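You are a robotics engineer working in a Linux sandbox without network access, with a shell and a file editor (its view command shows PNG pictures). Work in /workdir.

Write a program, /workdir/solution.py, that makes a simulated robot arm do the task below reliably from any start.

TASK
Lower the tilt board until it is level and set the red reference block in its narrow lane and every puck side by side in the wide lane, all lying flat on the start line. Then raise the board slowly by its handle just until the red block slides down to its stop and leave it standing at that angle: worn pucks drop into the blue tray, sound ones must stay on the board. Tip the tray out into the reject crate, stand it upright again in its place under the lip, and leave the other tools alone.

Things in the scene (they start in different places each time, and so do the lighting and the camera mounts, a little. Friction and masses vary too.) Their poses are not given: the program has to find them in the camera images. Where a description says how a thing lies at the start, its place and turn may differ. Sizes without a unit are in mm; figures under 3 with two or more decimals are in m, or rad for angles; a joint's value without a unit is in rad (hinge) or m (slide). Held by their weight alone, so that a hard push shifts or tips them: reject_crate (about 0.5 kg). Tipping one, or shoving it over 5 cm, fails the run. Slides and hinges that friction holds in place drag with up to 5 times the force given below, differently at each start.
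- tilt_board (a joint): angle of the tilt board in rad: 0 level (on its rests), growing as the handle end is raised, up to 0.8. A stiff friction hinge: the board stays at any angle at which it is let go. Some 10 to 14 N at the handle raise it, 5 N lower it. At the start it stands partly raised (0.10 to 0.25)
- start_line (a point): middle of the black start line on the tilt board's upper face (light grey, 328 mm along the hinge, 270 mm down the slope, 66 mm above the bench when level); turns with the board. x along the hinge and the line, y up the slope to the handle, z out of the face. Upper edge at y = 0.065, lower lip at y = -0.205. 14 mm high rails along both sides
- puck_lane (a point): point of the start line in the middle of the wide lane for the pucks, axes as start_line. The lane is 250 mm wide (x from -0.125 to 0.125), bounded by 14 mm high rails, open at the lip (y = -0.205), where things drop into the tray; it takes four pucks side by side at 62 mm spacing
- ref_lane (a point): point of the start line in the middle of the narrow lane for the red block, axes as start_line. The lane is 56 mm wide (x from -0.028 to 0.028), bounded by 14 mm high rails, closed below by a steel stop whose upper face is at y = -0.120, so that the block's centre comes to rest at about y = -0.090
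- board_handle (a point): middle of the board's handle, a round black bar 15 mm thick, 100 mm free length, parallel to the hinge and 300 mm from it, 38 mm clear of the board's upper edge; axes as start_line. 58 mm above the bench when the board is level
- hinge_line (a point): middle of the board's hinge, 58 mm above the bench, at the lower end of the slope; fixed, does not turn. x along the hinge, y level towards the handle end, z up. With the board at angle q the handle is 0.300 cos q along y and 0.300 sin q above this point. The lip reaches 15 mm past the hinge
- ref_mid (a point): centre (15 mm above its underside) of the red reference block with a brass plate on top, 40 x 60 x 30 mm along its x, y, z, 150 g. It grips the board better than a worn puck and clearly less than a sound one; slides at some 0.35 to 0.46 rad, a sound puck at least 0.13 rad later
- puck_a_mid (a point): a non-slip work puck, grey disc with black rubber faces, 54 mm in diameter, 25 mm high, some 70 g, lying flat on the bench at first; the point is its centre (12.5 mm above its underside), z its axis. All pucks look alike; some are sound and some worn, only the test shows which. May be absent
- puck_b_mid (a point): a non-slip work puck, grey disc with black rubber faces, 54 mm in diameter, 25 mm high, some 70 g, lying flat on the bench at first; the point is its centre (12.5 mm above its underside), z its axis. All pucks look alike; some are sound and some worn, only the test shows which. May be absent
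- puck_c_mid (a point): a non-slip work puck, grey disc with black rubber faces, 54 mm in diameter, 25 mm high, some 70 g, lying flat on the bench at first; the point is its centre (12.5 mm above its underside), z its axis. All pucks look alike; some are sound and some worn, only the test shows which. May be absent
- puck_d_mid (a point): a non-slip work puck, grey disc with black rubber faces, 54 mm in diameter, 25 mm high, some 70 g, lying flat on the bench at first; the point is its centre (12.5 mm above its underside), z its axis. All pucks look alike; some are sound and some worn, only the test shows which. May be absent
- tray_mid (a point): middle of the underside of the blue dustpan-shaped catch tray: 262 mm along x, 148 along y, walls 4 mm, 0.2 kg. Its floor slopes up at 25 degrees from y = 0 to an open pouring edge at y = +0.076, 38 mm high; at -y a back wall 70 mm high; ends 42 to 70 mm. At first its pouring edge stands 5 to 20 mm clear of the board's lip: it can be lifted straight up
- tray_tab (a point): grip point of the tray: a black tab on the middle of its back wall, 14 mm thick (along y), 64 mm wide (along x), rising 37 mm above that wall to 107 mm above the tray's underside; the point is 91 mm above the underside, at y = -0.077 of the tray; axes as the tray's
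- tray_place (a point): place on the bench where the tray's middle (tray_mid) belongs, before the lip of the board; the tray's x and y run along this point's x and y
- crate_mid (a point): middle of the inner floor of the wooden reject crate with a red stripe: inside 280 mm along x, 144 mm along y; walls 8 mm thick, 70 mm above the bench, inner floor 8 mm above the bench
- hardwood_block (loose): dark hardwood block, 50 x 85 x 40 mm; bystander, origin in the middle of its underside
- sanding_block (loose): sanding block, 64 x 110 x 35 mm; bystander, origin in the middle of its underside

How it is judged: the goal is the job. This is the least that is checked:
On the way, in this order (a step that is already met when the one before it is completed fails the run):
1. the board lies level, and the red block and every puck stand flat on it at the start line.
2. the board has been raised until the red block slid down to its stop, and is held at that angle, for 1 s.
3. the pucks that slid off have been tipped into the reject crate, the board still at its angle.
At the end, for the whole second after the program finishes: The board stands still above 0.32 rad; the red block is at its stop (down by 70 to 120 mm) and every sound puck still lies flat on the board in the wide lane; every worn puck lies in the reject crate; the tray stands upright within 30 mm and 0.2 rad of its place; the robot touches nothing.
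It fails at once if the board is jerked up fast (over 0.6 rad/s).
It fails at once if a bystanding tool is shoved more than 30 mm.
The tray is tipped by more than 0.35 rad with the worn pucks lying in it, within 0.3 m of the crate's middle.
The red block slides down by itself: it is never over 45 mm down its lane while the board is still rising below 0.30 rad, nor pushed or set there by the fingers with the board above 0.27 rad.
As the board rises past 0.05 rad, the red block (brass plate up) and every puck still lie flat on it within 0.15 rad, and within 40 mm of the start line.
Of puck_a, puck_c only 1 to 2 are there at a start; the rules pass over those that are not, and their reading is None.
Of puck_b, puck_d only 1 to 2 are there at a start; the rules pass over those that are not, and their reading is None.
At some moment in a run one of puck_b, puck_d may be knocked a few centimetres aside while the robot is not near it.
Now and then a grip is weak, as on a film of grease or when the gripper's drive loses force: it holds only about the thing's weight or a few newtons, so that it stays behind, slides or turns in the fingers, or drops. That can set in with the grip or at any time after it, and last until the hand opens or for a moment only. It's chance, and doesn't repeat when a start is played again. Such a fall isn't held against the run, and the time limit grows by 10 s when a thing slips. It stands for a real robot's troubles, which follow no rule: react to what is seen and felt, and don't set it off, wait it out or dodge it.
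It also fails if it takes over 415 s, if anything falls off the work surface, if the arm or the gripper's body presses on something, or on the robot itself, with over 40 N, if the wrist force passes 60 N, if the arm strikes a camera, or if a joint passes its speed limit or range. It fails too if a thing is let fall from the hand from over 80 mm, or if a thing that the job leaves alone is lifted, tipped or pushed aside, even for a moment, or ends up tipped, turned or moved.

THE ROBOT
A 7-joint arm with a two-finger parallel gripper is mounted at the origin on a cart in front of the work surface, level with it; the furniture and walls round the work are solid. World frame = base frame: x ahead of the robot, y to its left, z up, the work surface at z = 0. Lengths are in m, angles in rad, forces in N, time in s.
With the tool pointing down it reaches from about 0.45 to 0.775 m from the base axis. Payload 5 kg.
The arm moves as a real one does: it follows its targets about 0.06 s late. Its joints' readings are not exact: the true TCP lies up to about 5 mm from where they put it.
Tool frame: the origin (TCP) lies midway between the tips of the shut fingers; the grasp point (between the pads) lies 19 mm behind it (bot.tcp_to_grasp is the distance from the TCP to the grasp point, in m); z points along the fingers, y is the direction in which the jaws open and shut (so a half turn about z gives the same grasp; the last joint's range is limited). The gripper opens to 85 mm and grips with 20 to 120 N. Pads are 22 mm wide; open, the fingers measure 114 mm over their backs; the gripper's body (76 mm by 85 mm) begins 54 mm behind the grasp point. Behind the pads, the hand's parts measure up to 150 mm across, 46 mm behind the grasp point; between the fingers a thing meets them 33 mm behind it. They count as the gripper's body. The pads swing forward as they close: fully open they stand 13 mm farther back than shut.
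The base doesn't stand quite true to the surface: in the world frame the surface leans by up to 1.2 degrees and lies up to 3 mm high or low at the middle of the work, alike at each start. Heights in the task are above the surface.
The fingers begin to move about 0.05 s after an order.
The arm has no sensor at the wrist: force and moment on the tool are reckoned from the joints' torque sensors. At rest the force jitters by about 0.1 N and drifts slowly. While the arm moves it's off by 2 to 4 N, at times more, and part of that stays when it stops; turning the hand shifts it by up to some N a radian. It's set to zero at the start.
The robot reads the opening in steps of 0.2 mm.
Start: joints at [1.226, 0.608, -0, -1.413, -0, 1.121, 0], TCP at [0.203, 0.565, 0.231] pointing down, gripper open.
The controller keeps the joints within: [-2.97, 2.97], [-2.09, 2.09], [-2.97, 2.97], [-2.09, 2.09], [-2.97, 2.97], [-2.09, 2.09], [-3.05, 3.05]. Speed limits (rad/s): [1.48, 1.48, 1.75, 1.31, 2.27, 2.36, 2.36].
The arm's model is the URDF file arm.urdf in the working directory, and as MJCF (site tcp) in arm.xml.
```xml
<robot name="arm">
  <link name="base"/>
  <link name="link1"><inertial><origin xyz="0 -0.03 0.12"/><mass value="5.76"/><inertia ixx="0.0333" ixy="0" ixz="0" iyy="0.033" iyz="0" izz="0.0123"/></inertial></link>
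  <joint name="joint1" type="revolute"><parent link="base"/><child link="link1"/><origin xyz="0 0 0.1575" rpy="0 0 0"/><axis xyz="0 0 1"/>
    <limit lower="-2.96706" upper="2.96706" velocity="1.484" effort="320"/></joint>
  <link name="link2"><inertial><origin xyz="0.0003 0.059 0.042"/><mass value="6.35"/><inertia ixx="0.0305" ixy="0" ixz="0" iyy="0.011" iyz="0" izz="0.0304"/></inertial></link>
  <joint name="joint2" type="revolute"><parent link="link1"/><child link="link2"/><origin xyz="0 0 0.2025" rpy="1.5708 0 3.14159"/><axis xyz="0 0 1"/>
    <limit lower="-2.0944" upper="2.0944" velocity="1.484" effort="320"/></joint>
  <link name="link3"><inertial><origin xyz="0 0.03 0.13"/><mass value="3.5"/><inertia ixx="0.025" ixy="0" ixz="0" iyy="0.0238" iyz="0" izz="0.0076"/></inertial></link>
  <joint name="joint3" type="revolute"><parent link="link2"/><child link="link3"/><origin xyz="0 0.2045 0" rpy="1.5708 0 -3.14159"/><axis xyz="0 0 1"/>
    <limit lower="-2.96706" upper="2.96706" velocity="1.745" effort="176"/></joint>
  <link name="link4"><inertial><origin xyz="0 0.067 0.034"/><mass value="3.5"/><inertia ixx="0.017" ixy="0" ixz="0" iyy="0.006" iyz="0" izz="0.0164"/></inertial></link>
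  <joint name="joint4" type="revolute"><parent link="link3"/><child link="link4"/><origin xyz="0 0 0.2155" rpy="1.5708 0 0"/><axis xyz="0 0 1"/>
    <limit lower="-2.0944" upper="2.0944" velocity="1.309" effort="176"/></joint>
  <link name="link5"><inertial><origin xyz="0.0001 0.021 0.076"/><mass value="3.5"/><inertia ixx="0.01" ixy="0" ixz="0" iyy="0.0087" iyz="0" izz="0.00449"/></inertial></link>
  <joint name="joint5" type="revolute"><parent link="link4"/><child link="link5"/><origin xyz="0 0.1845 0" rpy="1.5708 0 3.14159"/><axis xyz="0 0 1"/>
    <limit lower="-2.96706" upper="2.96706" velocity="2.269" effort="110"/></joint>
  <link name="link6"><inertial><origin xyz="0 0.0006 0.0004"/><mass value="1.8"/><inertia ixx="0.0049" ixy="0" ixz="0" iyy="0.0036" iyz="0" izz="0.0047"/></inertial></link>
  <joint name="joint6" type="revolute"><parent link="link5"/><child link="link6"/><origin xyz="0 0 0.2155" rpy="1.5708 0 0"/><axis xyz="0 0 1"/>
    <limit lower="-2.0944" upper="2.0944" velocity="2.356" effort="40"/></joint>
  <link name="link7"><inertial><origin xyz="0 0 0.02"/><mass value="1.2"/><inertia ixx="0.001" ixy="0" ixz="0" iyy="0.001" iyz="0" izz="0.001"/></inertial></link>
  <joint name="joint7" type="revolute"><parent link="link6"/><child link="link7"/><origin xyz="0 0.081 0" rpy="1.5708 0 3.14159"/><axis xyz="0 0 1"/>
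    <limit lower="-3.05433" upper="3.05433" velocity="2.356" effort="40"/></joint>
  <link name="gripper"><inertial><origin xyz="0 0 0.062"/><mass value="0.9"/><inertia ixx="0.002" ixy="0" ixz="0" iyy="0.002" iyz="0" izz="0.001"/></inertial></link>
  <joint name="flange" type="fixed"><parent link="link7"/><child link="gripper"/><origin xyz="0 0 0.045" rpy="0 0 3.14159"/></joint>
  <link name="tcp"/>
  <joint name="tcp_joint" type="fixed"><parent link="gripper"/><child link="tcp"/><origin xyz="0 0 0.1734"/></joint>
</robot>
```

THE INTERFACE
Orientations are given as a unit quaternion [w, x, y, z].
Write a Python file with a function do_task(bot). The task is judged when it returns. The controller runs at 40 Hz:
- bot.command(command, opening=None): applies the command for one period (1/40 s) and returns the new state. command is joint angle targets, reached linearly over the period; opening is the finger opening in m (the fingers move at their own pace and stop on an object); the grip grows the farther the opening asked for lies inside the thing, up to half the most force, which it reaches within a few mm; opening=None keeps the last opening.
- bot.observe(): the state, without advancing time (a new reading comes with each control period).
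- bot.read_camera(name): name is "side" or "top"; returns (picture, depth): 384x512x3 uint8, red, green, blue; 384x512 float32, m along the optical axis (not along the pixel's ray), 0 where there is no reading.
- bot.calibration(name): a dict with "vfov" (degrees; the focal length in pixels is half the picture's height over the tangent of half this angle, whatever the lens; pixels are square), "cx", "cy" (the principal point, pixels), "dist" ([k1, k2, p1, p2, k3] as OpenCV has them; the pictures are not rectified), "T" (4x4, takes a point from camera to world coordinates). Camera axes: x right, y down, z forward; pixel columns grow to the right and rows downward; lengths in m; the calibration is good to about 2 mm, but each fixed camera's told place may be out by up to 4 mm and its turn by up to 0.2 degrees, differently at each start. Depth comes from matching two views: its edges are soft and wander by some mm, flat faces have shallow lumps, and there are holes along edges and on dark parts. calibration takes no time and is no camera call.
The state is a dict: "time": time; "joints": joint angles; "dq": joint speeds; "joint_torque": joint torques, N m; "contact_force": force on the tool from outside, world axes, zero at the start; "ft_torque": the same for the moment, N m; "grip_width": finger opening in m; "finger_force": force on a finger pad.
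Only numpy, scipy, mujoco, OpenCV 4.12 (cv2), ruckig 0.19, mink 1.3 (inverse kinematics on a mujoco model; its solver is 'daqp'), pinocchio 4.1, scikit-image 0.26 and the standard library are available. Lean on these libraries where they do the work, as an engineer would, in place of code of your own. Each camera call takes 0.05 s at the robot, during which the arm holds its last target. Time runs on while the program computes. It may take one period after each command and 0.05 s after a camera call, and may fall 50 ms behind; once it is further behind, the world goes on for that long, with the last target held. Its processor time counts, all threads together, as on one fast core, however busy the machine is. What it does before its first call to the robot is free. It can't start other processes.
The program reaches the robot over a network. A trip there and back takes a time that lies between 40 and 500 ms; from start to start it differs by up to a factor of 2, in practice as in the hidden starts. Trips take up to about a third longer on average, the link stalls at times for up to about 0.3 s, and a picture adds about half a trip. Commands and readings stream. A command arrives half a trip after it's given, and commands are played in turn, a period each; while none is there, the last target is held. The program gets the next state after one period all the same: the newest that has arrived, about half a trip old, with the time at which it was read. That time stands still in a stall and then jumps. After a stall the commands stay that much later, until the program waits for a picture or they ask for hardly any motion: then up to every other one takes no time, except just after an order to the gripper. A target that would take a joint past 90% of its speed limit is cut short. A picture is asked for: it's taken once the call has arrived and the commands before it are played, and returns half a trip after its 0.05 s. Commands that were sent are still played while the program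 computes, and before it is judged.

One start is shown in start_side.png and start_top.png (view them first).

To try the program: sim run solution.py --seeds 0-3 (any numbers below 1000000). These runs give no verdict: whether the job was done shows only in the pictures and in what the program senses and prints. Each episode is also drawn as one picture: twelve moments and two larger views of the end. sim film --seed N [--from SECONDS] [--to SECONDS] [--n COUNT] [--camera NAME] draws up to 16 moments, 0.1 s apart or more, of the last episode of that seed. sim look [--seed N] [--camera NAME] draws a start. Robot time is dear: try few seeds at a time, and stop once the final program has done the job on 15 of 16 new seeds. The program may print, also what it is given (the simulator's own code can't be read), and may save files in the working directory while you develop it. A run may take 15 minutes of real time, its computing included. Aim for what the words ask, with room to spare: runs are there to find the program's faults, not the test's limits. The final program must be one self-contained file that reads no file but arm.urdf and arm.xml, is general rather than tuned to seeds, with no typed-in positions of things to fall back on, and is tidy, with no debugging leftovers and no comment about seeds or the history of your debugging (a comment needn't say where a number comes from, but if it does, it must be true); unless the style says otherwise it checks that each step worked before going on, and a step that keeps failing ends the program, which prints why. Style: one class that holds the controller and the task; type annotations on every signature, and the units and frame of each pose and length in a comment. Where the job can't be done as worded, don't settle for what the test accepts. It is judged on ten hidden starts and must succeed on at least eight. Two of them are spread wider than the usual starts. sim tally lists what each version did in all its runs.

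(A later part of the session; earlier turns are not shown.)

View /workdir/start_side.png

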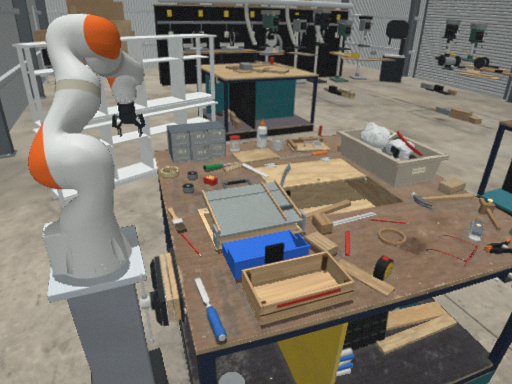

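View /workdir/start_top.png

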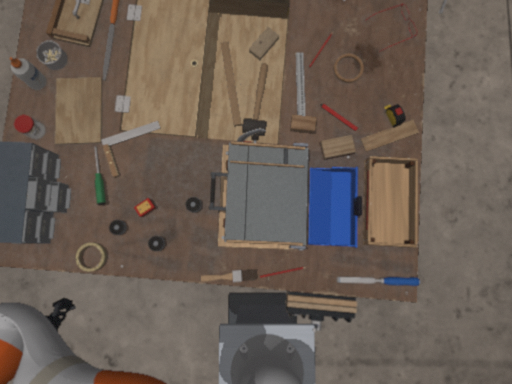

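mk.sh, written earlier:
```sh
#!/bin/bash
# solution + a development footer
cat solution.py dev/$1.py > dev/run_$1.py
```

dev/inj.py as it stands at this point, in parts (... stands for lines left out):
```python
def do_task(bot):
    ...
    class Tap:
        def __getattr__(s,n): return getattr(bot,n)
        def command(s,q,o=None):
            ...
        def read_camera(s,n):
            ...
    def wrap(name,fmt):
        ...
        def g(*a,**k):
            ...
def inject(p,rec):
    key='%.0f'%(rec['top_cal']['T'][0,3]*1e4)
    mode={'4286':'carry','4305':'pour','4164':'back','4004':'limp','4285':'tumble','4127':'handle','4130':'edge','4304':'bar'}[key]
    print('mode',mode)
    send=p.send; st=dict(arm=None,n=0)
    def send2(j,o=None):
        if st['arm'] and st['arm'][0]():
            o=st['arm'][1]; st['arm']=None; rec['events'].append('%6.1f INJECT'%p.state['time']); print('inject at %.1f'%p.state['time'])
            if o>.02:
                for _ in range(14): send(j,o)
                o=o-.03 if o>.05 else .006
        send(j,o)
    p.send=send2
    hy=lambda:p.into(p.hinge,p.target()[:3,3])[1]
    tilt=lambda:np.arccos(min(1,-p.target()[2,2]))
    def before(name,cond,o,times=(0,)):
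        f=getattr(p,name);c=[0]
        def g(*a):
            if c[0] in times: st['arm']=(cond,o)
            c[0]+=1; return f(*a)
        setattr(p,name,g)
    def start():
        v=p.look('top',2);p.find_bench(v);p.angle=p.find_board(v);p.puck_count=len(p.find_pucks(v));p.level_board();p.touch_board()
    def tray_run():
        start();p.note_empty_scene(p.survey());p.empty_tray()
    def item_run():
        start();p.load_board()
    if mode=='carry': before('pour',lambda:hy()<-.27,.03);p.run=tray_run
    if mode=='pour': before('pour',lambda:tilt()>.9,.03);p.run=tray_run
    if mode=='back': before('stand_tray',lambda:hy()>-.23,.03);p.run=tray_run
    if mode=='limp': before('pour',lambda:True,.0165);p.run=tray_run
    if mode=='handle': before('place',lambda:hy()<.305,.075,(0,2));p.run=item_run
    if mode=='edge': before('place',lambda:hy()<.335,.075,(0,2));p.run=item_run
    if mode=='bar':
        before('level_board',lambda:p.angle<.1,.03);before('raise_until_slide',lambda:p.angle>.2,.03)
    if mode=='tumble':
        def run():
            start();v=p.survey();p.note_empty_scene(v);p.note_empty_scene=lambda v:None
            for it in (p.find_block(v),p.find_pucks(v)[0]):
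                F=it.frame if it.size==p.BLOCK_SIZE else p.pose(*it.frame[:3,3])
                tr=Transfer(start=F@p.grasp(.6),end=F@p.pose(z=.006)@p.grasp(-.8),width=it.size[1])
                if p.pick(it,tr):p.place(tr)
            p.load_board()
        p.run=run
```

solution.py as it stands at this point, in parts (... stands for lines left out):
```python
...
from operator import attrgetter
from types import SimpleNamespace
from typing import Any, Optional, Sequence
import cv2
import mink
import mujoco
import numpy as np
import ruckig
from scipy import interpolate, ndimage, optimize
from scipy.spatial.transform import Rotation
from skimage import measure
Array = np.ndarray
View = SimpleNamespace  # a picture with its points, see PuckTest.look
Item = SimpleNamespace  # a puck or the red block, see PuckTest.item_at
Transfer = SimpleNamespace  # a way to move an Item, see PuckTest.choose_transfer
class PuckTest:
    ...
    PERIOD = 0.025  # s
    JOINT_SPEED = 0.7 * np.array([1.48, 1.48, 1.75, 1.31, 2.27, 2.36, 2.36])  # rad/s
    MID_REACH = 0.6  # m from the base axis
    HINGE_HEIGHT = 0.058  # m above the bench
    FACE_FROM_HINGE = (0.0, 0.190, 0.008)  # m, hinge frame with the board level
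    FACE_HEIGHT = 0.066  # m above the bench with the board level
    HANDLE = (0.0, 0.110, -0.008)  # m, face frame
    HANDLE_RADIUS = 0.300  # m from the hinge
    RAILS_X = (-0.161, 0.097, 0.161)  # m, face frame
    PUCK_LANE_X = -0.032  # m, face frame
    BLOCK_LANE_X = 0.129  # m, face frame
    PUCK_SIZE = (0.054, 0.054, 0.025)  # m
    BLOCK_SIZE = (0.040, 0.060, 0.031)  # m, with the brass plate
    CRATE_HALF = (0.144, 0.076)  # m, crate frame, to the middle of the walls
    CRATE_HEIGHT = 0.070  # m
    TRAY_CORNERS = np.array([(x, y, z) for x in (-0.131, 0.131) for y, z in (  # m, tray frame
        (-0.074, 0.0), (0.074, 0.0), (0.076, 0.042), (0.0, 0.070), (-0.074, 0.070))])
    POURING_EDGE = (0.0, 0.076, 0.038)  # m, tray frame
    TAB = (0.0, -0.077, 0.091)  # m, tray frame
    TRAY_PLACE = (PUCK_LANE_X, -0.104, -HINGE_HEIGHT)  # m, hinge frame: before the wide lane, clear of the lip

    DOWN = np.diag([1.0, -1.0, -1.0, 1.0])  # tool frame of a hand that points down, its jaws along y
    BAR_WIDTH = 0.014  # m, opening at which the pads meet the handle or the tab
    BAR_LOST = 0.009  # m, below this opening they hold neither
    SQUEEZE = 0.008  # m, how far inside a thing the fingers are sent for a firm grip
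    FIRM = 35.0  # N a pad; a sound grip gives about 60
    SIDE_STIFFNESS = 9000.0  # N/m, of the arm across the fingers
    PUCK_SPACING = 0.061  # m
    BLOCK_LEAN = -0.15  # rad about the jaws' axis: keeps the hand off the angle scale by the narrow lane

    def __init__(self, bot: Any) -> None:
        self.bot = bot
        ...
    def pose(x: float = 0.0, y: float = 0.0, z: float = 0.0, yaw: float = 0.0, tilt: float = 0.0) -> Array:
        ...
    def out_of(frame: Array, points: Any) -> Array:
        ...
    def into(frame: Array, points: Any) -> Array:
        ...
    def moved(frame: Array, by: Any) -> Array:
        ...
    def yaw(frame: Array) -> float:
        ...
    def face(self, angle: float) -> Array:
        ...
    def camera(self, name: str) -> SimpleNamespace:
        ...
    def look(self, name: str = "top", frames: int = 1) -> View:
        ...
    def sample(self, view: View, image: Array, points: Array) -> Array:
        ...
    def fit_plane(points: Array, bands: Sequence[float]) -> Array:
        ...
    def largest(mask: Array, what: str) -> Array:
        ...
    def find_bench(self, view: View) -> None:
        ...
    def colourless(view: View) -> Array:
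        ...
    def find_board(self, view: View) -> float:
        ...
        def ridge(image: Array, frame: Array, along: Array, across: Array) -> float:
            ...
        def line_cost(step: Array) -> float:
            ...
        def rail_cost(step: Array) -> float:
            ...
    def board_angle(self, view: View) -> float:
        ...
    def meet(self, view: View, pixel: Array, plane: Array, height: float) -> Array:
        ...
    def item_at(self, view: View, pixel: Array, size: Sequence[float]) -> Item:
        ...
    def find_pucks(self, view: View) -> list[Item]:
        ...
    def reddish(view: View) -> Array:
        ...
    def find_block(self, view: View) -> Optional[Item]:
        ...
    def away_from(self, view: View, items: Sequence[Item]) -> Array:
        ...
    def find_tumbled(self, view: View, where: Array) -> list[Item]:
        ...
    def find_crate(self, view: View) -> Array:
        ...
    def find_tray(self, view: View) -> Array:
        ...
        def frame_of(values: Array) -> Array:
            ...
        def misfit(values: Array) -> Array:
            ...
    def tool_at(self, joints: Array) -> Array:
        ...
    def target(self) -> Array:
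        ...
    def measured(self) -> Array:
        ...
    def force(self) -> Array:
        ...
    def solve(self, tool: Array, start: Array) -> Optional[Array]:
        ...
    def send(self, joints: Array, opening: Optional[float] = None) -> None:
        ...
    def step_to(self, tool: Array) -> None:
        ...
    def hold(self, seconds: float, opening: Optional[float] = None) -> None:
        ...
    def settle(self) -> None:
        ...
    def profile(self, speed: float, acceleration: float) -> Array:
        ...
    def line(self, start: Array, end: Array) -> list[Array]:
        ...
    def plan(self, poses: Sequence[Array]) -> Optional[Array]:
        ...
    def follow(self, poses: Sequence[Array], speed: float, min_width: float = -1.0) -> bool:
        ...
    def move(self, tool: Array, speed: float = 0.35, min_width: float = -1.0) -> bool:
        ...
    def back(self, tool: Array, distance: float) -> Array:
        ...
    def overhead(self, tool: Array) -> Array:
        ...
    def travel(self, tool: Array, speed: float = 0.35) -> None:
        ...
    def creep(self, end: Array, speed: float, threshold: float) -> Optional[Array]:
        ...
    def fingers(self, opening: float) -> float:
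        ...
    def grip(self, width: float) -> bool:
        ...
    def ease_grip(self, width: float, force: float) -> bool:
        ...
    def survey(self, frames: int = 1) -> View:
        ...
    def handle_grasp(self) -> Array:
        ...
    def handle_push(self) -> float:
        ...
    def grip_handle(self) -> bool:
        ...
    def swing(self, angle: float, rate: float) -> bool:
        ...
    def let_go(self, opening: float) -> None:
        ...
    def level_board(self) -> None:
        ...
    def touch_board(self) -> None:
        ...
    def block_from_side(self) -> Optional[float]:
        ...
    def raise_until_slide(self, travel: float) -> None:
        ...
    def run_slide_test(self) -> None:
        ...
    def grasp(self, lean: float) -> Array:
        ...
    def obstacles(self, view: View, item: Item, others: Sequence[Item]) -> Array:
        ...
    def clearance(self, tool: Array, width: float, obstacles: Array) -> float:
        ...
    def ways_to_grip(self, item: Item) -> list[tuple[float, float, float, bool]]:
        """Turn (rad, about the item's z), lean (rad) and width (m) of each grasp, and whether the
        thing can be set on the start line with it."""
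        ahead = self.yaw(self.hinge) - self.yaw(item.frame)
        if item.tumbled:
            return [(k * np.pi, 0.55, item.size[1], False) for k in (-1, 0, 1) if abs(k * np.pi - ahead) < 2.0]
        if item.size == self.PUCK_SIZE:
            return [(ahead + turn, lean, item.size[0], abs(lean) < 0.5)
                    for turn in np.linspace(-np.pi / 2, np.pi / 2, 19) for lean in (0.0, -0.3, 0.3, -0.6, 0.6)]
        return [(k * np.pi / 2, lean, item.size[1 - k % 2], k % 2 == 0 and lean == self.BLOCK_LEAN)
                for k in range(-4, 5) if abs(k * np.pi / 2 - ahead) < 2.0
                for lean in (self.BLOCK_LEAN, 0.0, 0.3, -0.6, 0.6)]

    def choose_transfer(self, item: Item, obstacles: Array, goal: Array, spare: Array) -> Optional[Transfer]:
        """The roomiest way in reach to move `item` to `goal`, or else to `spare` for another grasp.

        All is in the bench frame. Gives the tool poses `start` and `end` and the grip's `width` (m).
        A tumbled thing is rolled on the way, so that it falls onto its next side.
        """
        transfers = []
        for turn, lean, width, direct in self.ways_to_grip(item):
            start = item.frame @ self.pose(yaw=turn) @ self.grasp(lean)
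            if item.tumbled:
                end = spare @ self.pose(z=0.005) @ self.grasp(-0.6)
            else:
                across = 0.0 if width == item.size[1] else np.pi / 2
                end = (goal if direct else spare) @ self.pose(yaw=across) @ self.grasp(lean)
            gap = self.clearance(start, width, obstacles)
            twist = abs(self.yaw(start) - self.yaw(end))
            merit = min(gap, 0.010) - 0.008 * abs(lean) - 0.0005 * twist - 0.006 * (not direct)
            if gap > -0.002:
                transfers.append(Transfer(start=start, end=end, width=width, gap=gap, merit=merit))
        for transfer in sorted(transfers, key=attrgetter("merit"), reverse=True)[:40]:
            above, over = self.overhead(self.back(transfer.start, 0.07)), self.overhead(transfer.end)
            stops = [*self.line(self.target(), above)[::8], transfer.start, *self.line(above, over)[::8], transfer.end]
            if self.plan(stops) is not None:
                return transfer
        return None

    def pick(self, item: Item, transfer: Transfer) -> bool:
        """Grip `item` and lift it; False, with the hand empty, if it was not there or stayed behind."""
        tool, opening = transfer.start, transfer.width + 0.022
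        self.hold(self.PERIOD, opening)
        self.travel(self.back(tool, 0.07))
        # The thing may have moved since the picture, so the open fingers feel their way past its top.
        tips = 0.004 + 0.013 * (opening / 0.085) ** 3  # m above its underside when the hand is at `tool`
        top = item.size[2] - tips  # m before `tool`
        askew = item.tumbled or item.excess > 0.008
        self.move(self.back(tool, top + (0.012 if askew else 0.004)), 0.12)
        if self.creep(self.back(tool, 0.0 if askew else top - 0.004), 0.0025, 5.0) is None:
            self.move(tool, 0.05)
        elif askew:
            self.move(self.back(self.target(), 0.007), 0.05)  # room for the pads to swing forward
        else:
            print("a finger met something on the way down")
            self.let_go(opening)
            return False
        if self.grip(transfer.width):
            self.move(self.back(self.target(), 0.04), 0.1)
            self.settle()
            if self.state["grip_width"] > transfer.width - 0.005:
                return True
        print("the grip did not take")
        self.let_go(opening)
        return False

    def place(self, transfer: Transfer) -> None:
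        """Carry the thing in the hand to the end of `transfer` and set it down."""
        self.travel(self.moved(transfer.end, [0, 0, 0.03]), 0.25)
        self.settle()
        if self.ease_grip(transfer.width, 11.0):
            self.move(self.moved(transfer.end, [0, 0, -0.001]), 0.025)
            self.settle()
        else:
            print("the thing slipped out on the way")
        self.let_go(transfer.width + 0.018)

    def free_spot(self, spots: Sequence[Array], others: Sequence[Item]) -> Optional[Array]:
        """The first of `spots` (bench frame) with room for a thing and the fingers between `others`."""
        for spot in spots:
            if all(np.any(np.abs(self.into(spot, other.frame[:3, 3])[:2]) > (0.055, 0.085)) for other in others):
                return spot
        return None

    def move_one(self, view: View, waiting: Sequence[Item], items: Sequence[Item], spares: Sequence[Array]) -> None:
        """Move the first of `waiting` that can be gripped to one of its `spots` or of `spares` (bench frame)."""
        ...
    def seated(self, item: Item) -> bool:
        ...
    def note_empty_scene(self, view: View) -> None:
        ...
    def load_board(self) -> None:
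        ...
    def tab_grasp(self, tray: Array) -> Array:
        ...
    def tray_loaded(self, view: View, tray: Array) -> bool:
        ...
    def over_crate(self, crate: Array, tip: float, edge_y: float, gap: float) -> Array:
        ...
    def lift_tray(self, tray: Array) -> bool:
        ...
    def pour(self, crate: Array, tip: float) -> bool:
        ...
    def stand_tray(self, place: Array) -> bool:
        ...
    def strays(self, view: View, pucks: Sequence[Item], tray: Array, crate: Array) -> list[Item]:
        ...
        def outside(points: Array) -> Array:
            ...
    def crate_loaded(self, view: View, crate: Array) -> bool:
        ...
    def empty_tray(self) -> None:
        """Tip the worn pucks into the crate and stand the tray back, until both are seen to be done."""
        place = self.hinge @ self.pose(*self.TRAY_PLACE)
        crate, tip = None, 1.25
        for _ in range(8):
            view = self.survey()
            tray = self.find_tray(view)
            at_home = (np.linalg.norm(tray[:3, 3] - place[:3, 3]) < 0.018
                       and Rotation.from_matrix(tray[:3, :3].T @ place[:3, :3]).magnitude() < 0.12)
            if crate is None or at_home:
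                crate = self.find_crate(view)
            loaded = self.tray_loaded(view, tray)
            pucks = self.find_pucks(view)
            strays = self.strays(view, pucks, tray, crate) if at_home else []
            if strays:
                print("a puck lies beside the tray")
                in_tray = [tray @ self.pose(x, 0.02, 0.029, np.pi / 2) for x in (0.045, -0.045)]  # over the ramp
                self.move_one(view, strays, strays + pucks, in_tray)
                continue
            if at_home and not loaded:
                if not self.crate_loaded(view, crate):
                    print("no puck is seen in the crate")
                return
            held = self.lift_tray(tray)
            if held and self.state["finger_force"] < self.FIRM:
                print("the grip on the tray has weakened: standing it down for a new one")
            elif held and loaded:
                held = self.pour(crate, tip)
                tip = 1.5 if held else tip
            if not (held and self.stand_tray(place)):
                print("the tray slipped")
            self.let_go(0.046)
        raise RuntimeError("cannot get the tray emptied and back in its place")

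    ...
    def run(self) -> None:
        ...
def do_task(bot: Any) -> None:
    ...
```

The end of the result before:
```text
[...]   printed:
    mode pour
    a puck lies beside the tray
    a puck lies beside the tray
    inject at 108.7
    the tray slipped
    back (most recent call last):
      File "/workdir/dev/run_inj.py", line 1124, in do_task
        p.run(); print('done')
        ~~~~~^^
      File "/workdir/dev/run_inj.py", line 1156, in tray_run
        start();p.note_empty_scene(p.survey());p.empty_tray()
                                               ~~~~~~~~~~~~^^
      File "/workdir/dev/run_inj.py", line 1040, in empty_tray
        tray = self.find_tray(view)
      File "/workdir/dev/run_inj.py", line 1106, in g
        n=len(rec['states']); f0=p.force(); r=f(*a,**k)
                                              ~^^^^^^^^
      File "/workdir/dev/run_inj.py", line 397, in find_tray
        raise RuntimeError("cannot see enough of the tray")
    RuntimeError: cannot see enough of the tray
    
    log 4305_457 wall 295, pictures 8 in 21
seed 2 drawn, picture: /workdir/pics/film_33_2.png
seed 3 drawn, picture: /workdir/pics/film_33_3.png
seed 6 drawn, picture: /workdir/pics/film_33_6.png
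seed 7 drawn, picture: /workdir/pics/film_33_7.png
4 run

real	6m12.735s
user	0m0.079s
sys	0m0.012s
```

```bash
cd /workdir; ls data; tail -n +12 data/log_4127_153.txt | grep -v -E "creep|ease"; tail -n 9 data/log_4285_284.txt; tail -n +12 data/log_4130_289.txt| grep -v -E "creep|ease"; sim film --seed 7 --from 108.6 --to 111 --n 12
```

View /workdir/pics/film_33_6.png

View /workdir/pics/film_33_2.png

```text
cap_1799215798324206367.pkl
cap_1799215799143884319.pkl
cap_1799215801489011749.pkl
cap_1799215801870315962.pkl
cap_1799215834592376409.pkl
cap_1799215834778901269.pkl
cap_1799215835880084042.pkl
cap_1799215836695493808.pkl
log_4127_153.txt
log_4164_319.txt
log_4285_284.txt
log_4286_357.txt
log_4305_457.txt
old
run_4127_153.pkl
run_4164_319.pkl
run_4285_284.pkl
run_4286_357.pkl
run_4305_457.pkl
  44.4 find_block pk0 w0.0 ff0 w[491.9 402.4] e1 yaw -0.843
  44.4 find_pucks pk0 w0.0 ff0 w[547.8 355.4] e1 w[502.1 509.1] e2 w[392.  347.2] e1
  44.4 find_pucks pk0 w0.0 ff0 w[547.8 355.4] e1 w[502.1 509.1] e2 w[392.  347.2] e1
  44.4 find_block pk0 w0.0 ff0 w[491.9 402.4] e1 yaw -0.843
  44.4 choose_transfer pk0 w0.0 ff0 gap 16 lean 0.15 w 0.060
  54.8 grip pk19 w59.2 ff39 True
  56.1 pick pk21 w59.2 ff39 True
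  57.9 INJECT
  61.4 place pk12 w78.0 ff0 None
  64.6 find_pucks pk0 w78.0 ff0 w[547.8 355.4] e1 w[502.1 509.1] e2 w[392.  347.1] e4
  64.6 find_block pk0 w78.0 ff0 None
  64.6 find_tumbled pk0 w78.0 ff0 w[737.4 334.9] e0[35.  60.  36.7]
  64.6 choose_transfer pk0 w78.0 ff0 None
  64.6 choose_transfer pk0 w78.0 ff0 gap 10 lean 0.00 w 0.054
  78.8 grip pk17 w52.1 ff60 True
  80.0 pick pk19 w52.1 ff63 True
  87.3 place pk8 w71.9 ff0 None
  90.6 find_pucks pk0 w71.9 ff0 B[29.3 -0.7] e0 w[502. 509.] e2 w[392.  347.1] e3
  90.6 find_block pk0 w71.9 ff0 None
  90.6 find_tumbled pk0 w71.9 ff0 w[738.3 333.1] e0[35.  60.  35.8]
  90.6 choose_transfer pk0 w71.9 ff0 None
  90.6 choose_transfer pk0 w71.9 ff0 gap 31 lean 0.00 w 0.054
 100.4 grip pk20 w52.2 ff60 True
 101.8 pick pk22 w52.1 ff63 True
 103.8 INJECT
 107.2 place pk9 w71.9 ff0 None
 110.0 find_pucks pk0 w71.9 ff0 B[29.3 -0.6] e1 w[392.1 347.2] e2
 110.0 find_block pk0 w71.9 ff0 None
 110.0 find_tumbled pk0 w71.9 ff0 w[740.7 336.2] e0[35. 60. 36.] w[545.9 235.9] e0[35. 54. 44.]
 110.0 choose_transfer pk0 w71.9 ff0 None
 110.0 choose_transfer pk0 w71.9 ff0 None
 110.0 choose_transfer pk0 w71.9 ff0 gap 37 lean 0.00 w 0.054
 119.6 grip pk24 w52.2 ff58 True
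 120.9 pick pk24 w52.1 ff63 True
 128.1 place pk18 w71.9 ff0 None
 131.3 find_pucks pk0 w71.9 ff0 B[29.4 -0.6] e2 B[-94.    0.1] e1
 131.3 find_block pk0 w71.9 ff0 None
 131.3 find_tumbled pk0 w71.9 ff0 w[739.8 335.8] e0[35.  60.  36.1] w[544.1 235.6] e0[35.  54.  45.2]
 131.3 choose_transfer pk0 w71.9 ff0 None
 131.3 choose_transfer pk0 w71.9 ff0 None
  45.5 find_block pk0 w0.0 ff0 w[416.9 374.5] e1 yaw -1.040
  45.5 find_pucks pk0 w0.0 ff0 w[525.7 488.2] e0 w[512.5 352.8] e1 w[449.8 282.3] e1
  45.5 find_block pk0 w0.0 ff0 w[416.9 374.5] e1 yaw -1.040
  45.5 find_pucks pk0 w0.0 ff0 w[525.7 488.2] e0 w[512.5 352.8] e1 w[449.8 282.3] e1
  53.7 creep pk4 w82.0 ff0 free
  55.9 grip pk13 w58.9 ff62 True
  57.1 pick pk14 w58.7 ff64 True
  62.0 ease_grip pk1 w59.8 ff10 True
  65.5 place pk10 w78.0 ff0 None
picture: /workdir/pics/part_3_7.png
tail: cannot open 'data/log_4130_289.txt' for reading: No such file or directory
```

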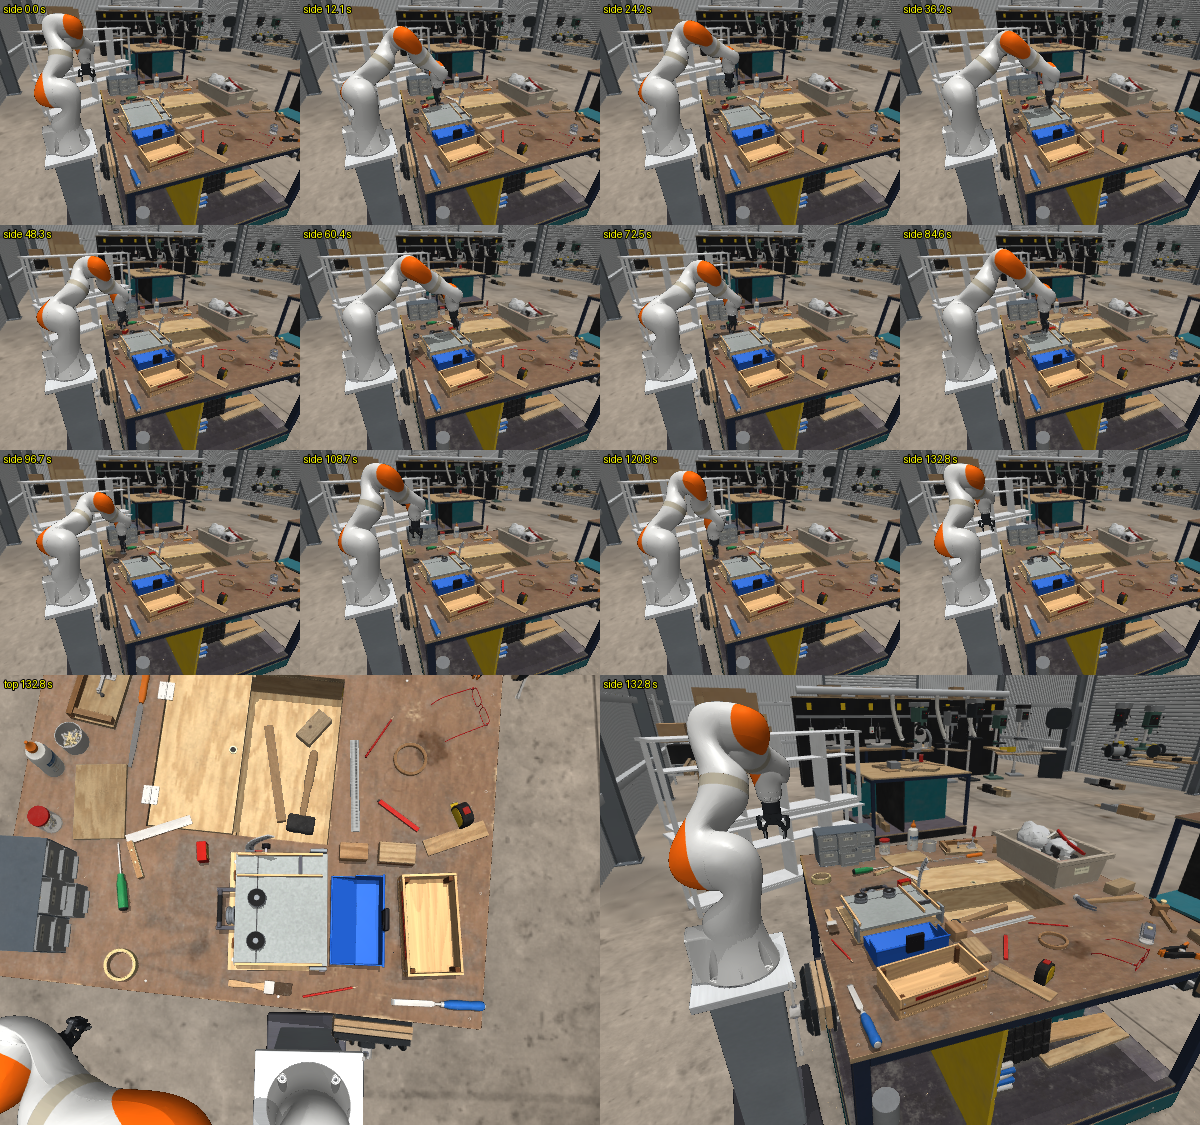

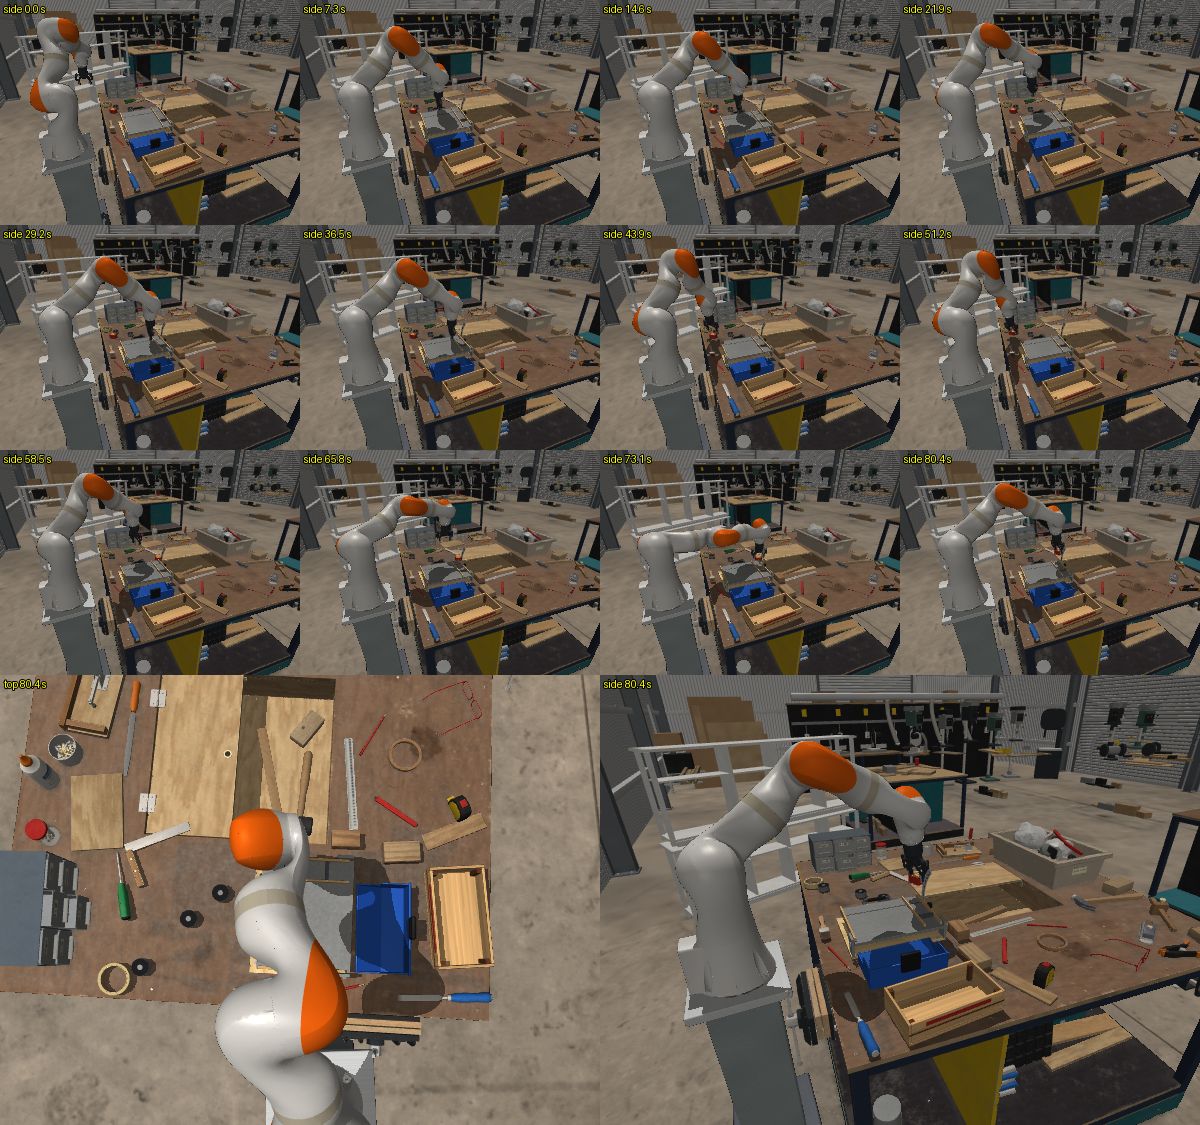

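View /workdir/pics/part_3_7.png

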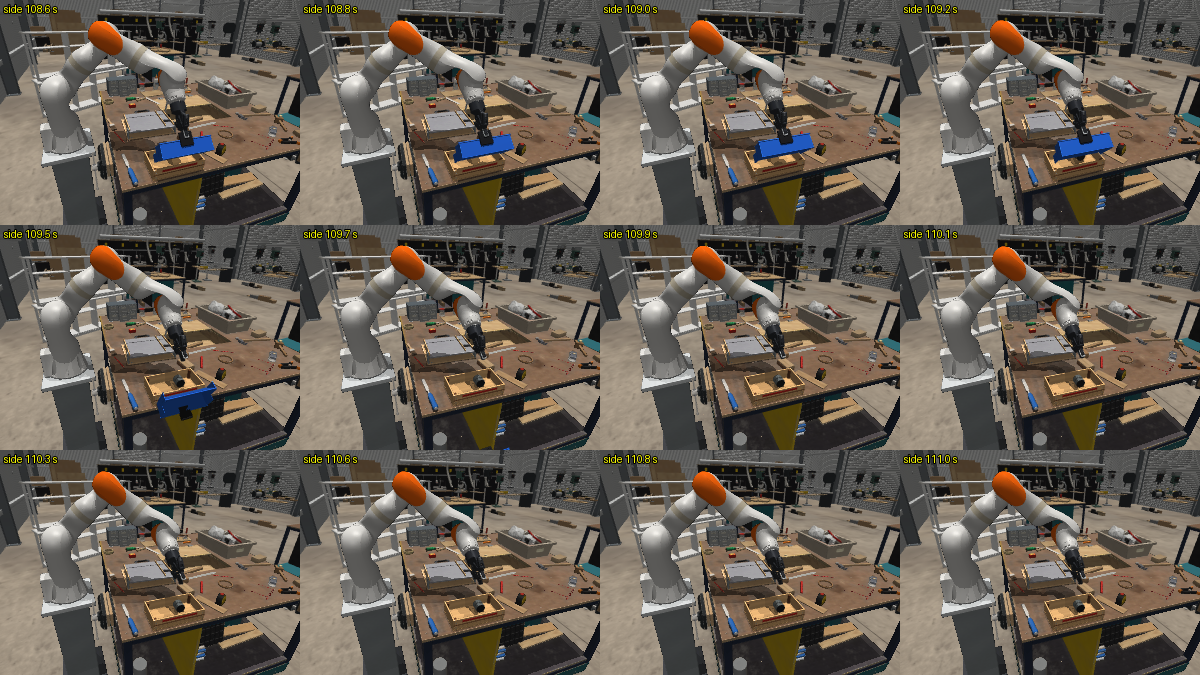

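```bash
cd /workdir; python3 - <<'E'
s=open('solution.py').read()
def rep(a,b):
    global s
    assert s.count(a)==1,(s.count(a),a)
    s=s.replace(a,b)
def cut(a,b,new):
    global s
    i=s.index(a);j=s.index(b,i);s=s[:i]+new+s[j:]
rep("FIRM = 35.0","FIRM = 48.0")
rep("crate, tip = None, 1.25","crate, tip = None, 1.2")
rep("return [(k * np.pi, 0.55, item.size[1], False) for k in (-1, 0, 1) if abs(k * np.pi - ahead) < 2.0]",
"return [(k * np.pi, lean, item.size[1], False)\n                    for k in (-1, 0, 1) if abs(k * np.pi - ahead) < 2.0 for lean in (-0.55, 0.6)]")
rep("self.grasp(-0.6)","self.grasp(lean - 1.15 * np.sign(lean))")
cut("        if self.grip(transfer.width):","    def free_spot",'''        if self.grip(transfer.width):
            tool = self.target()
            self.move(self.back(tool, 0.04), 0.1)
            self.settle()
            if self.state["finger_force"] > self.FIRM:
                return True
        print("the grip did not hold")
        self.set_down(tool, transfer.width)
        return False

    def set_down(self, tool: Array, width: float) -> bool:
        """Lower a thing `width` (m) wide to a tool pose (bench frame) and let go; False if it was gone."""
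        there = self.ease_grip(width, 11.0)
        if there:
            self.move(self.moved(tool, [0, 0, -0.001]), 0.025)
            self.settle()
        self.let_go(width + 0.018)
        return there

    def place(self, transfer: Transfer) -> None:
        """Carry the thing in the hand to the end of `transfer` and set it down."""
        if self.into(self.hinge, transfer.end[:3, 3])[0] > self.RAILS_X[1]:  # come in along the angle scale
            self.travel(self.overhead(self.moved(transfer.end, self.hinge[:3, :3] @ [-0.015, 0.09, 0])), 0.25)
        self.travel(self.moved(transfer.end, [0, 0, 0.03]), 0.25)
        self.settle()
        if not self.set_down(transfer.end, transfer.width):
            print("the thing slipped out on the way")

''')
open('solution.py','w').write(s)
s=open('dev/inj.py').read()
s=s.replace("p.find_pucks(v)[0]):","p.find_pucks(v)[1]):").replace("'4130':'edge'","'4130':'far'").replace("    if mode=='edge':","    if mode=='far': before('place',lambda:hy()<.4,.075,(0,2));p.run=item_run\n    if mode=='edge':")
s=s.replace("'4127':'handle'","'4127':'board'").replace("    if mode=='edge':","    if mode=='board': before('place',lambda:hy()<.26,.075,(0,2));p.run=item_run\n    if mode=='edge':")
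open('dev/inj.py','w').write(s)
E
dev/mk.sh inj; rm data/log_* data/run_*; (time sim run dev/run_inj.py --seeds 2,3,4,6) 2>&1 | cut -c1-200
```

```text
seed 2: ran (181.33 s, 0.88 s of it while the program computed)
  peaks (forces smoothed over 0.04 s; joint_speed as a share of its limit): {'wrist_N': 22.79, 'joint_speed': 0.69}
  printed:
    mode far
    inject at 53.5
    the thing slipped out on the way
    inject at 107.6
    the thing slipped out on the way
    Traceback (most recent call last):
      File "/workdir/dev/run_inj.py", line 1133, in do_task
        p.run(); print('done')
        ~~~~~^^
      File "/workdir/dev/run_inj.py", line 1167, in item_run
        start();p.load_board()
                ~~~~~~~~~~~~^^
      File "/workdir/dev/run_inj.py", line 956, in load_board
        self.move_one(view, waiting, items, spares)
        ~~~~~~~~~~~~~^^^^^^^^^^^^^^^^^^^^^^^^^^^^^^
      File "/workdir/dev/run_inj.py", line 918, in move_one
        raise RuntimeError(f"no way to move the thing at {np.round(waiting[0].frame[:3, 3], 3)}")
    RuntimeError: no way to move the thing at [ 0.5 -0.   0.1]
    
    log 4130_289 wall 427, pictures 10 in 22
seed 3: ran (268.09 s, 0.65 s of it while the program computed)
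  peaks (forces smoothed over 0.04 s; joint_speed as a share of its limit): {'wrist_N': 27.43, 'joint_speed': 0.7}
  printed:
    mode tumble
    the grip feels weak (7 N)
    done
    log 4285_284 wall 637, pictures 11 in 33
seed 4: ran (260.54 s, 0.82 s of it while the program computed)
  peaks (forces smoothed over 0.04 s; joint_speed as a share of its limit): {'wrist_N': 25.45, 'joint_speed': 0.7}
  printed:
    mode bar
    inject at 11.6
    the grip feels weak (12 N)
    the grip feels weak (20 N)
    the grip did not hold
    inject at 195.3
    board at 0.450 rad, red block 90 mm down its lane
    done
    log 4304_342 wall 659, pictures 29 in 85
seed 6: ran (173.17 s, 0.42 s of it while the program computed)
  peaks (forces smoothed over 0.04 s; joint_speed as a share of its limit): {'wrist_N': 23.0, 'joint_speed': 0.56}
  printed:
    mode board
    inject at 58.4
    the thing slipped out on the way
    inject at 100.0
    the thing slipped out on the way
    the grip feels weak (3 N)
    done
    log 4127_153 wall 407, pictures 10 in 27
seed 2 drawn, picture: /workdir/pics/film_37_2.png
seed 3 drawn, picture: /workdir/pics/film_37_3.png
seed 4 drawn, picture: /workdir/pics/film_37_4.png
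seed 6 drawn, picture: /workdir/pics/film_37_6.png
4 run

real	11m34.123s
user	0m0.073s
sys	0m0.009s
```

```bash
cd /workdir; for k in 4130_289 4285_284; do tail -n +12 data/log_$k.txt | grep -v -E "creep|ease|grip"; echo; done; grep -E "INJ|handle|board_angle|level|raise|pick" data/log_4304_342.txt
```

View /workdir/pics/film_37_2.png

```text
  41.2 find_block pk0 w0.0 ff0 w[401.6 417. ] e2 yaw 0.812
  41.2 find_pucks pk0 w0.0 ff0 w[632.8 281.9] e2 w[554.8 380.4] e2 w[442.6 489.6] e-2
  41.2 find_pucks pk0 w0.0 ff0 w[632.8 281.9] e2 w[554.8 380.4] e2 w[442.6 489.6] e-2
  41.2 find_block pk0 w0.0 ff0 w[401.6 417. ] e2 yaw 0.812
  41.2 choose_transfer pk0 w0.0 ff0 gap 26 lean 0.15 w 0.060
  51.6 pick pk25 w58.7 ff64 True
  53.5 INJECT
  57.8 place pk12 w78.0 ff0 None
  60.9 find_pucks pk0 w78.0 ff0 w[656.4 278.3] e3 w[554.8 380.4] e1 w[414.5 524.4] e3
  60.9 find_block pk0 w78.0 ff0 None
  60.9 find_tumbled pk0 w78.0 ff0 w[525.1 240.1] e0[35.  60.  37.8]
  60.9 choose_transfer pk0 w78.0 ff0 gap 4 lean 0.55 w 0.060
  82.5 pick pk23 w59.4 ff68 True
  92.9 place pk10 w78.0 ff0 None
  96.6 find_pucks pk0 w78.0 ff0 w[656.4 278.2] e1 w[554.9 380.4] e1 w[414.4 524.4] e5
  96.6 find_block pk0 w78.0 ff0 None
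  96.6 find_tumbled pk0 w78.0 ff0 B[ -28.6 -120.5] e0[35.  60.  31.7]
  96.6 choose_transfer pk0 w78.0 ff0 None
  96.6 choose_transfer pk0 w78.0 ff0 gap 16 lean 0.00 w 0.054
 107.6 pick pk12 w52.1 ff63 True
 107.6 INJECT
 112.2 place pk9 w71.9 ff0 None
 115.0 find_pucks pk0 w71.9 ff0 w[662.9 294.2] e2 w[554.9 380.4] e2 w[414.4 524.4] e2
 115.0 find_block pk0 w71.9 ff0 None
 115.0 find_tumbled pk0 w71.9 ff0 B[ -28.8 -121.1] e0[35.  60.  33.3]
 115.0 choose_transfer pk0 w71.9 ff0 None
 115.0 choose_transfer pk0 w71.9 ff0 gap 10 lean 0.00 w 0.054
 126.1 pick pk12 w51.9 ff63 True
 133.2 place pk11 w71.9 ff0 None
 136.5 find_pucks pk0 w71.9 ff0 B[27.4 -0.1] e4 w[554.8 380.4] e0 w[414.5 524.4] e1
 136.5 find_block pk0 w71.9 ff0 None
 136.5 find_tumbled pk0 w71.9 ff0 B[ -29.6 -118.6] e0[35.  60.  31.2]
 136.5 choose_transfer pk0 w71.9 ff0 None
 136.5 choose_transfer pk0 w71.9 ff0 gap 86 lean 0.00 w 0.054
 147.2 pick pk18 w52.1 ff63 True
 154.8 place pk18 w71.9 ff0 None
 158.0 find_pucks pk0 w71.9 ff0 B[27.3  0. ] e2 B[-33.7   0.5] e1 w[414.5 524.4] e2
 158.0 find_block pk0 w71.9 ff0 None
 158.0 find_tumbled pk0 w71.9 ff0 B[ -28.3 -120. ] e0[35.  60.  29.6]
 158.0 choose_transfer pk0 w71.9 ff0 None
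 158.0 choose_transfer pk0 w71.9 ff0 gap 12 lean 0.00 w 0.054
 168.8 pick pk13 w52.1 ff63 True
 176.7 place pk10 w71.9 ff0 None
 179.8 find_pucks pk0 w71.9 ff0 B[27.3  0. ] e4 B[-33.7   0.5] e-0 B[-93.    0.7] e-0
 179.8 find_block pk0 w71.9 ff0 None
 179.8 find_tumbled pk0 w71.9 ff0 B[ -28.7 -119.8] e0[35.  60.  32.3]
 179.8 choose_transfer pk0 w71.9 ff0 None

  45.5 find_block pk0 w0.0 ff0 w[416.9 374.5] e-0 yaw -1.037
  45.5 find_pucks pk0 w0.0 ff0 w[525.7 488.2] e1 w[512.5 352.7] e2 w[449.8 282.3] e3
  45.5 find_block pk0 w0.0 ff0 w[416.9 374.5] e-0 yaw -1.037
  45.5 find_pucks pk0 w0.0 ff0 w[525.7 488.2] e1 w[512.5 352.7] e2 w[449.8 282.3] e3
  59.4 pick pk20 w58.7 ff64 True
  67.9 place pk8 w78.0 ff0 None
  82.6 pick pk7 w51.5 ff62 True
  92.7 place pk10 w72.1 ff0 None
  96.9 find_pucks pk0 w72.1 ff0 w[525.7 488.2] e0 w[449.8 282.3] e4
  96.9 find_block pk0 w72.1 ff0 None
  96.9 find_tumbled pk0 w72.1 ff0 w[519.9 354.4] e0[35.  54.  40.3] w[418.6 381.7] e0[35.  60.  37.2]
  96.9 choose_transfer pk0 w72.1 ff0 gap 13 lean 0.55 w 0.054
 121.2 pick pk19 w53.9 ff63 True
 134.3 place pk9 w71.9 ff0 None
 138.2 find_pucks pk0 w72.1 ff0 B[ -24.9 -120.8] e-3 w[525.7 488.3] e0 w[449.8 282.3] e3
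 138.2 find_block pk0 w72.1 ff0 None
 138.2 find_tumbled pk0 w72.1 ff0 w[419.  380.6] e0[35.  60.  36.7]
 138.2 choose_transfer pk0 w72.1 ff0 gap 79 lean 0.00 w 0.054
 149.8 pick pk19 w51.9 ff63 True
 156.8 place pk6 w71.9 ff0 None
 160.3 find_pucks pk0 w71.9 ff0 B[29.3 -0.2] e1 w[525.7 488.2] e2 w[449.9 282.3] e4
 160.3 find_block pk0 w71.9 ff0 None
 160.3 find_tumbled pk0 w71.9 ff0 w[418.5 378.8] e0[35.  60.  37.4]
 160.3 choose_transfer pk0 w71.9 ff0 gap 43 lean 0.55 w 0.060
 183.1 pick pk14 w58.9 ff64 True
 193.1 place pk11 w78.0 ff0 None
 197.0 find_pucks pk0 w78.0 ff0 B[29.3 -0.2] e0 w[525.7 488.2] e2 w[449.8 282.3] e4
 197.0 find_block pk0 w78.0 ff0 B[ -25.4 -119.4] e-4 yaw 0.024
 197.0 choose_transfer pk0 w78.0 ff0 gap 28 lean 0.15 w 0.060
 208.4 pick pk24 w58.7 ff65 True
 216.9 place pk14 w78.0 ff0 None
 220.8 find_pucks pk0 w78.0 ff0 B[29.3 -0.1] e-0 w[525.7 488.2] e0 w[449.8 282.3] e2
 220.8 find_block pk0 w78.0 ff0 B[129.6  -0.4] e1 yaw -0.026
 220.8 choose_transfer pk0 w78.0 ff0 gap 16 lean 0.00 w 0.054
 232.0 pick pk18 w52.1 ff63 True
 240.1 place pk10 w71.9 ff0 None
 243.7 find_pucks pk0 w71.9 ff0 B[29.3 -0.1] e2 B[-33.1   0.1] e1 w[449.8 282.3] e1
 243.7 find_block pk0 w71.9 ff0 B[129.6  -0.3] e1 yaw -0.025
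 243.7 choose_transfer pk0 w71.9 ff0 gap 12 lean 0.00 w 0.054
 255.3 pick pk21 w52.1 ff63 True
 263.1 place pk13 w71.9 ff0 None
 266.5 find_pucks pk0 w71.9 ff0 B[29.4 -0.2] e1 B[-33.1   0.1] e-1 B[-92.7   0.2] e1
 266.5 find_block pk0 w71.9 ff0 B[129.6  -0.4] e1 yaw -0.024

   1.0 board_angle pk0 w85.4 ff0 0.1702 (was 0.0000)
   1.0 board_angle pk0 w85.4 ff0 0.1718 (was 0.0000)
  10.7 grip_handle pk23 w12.2 ff60 True shift [0.1 2.6 0.5]
  11.6 INJECT
  26.1 board_angle pk0 w40.0 ff0 -0.0024 (was 0.0120)
  26.1 level_board pk28 w40.0 ff0 None shift [0.1 2.6 0.5]
  61.2 pick pk16 w38.9 ff60 True
  86.2 pick pk28 w58.7 ff65 True
 108.8 pick pk15 w52.1 ff63 True
 132.8 pick pk16 w52.1 ff63 True
 158.5 pick pk21 w71.9 ff0 False
 172.1 pick pk22 w52.1 ff63 True
 192.6 grip_handle pk11 w12.1 ff61 True shift [5.3 2.5 0.7]
 195.3 INJECT
 218.7 raise_until_slide pk20 w11.8 ff63 None
 224.2 board_angle pk0 w40.0 ff0 0.4499 (was 0.4640)
```

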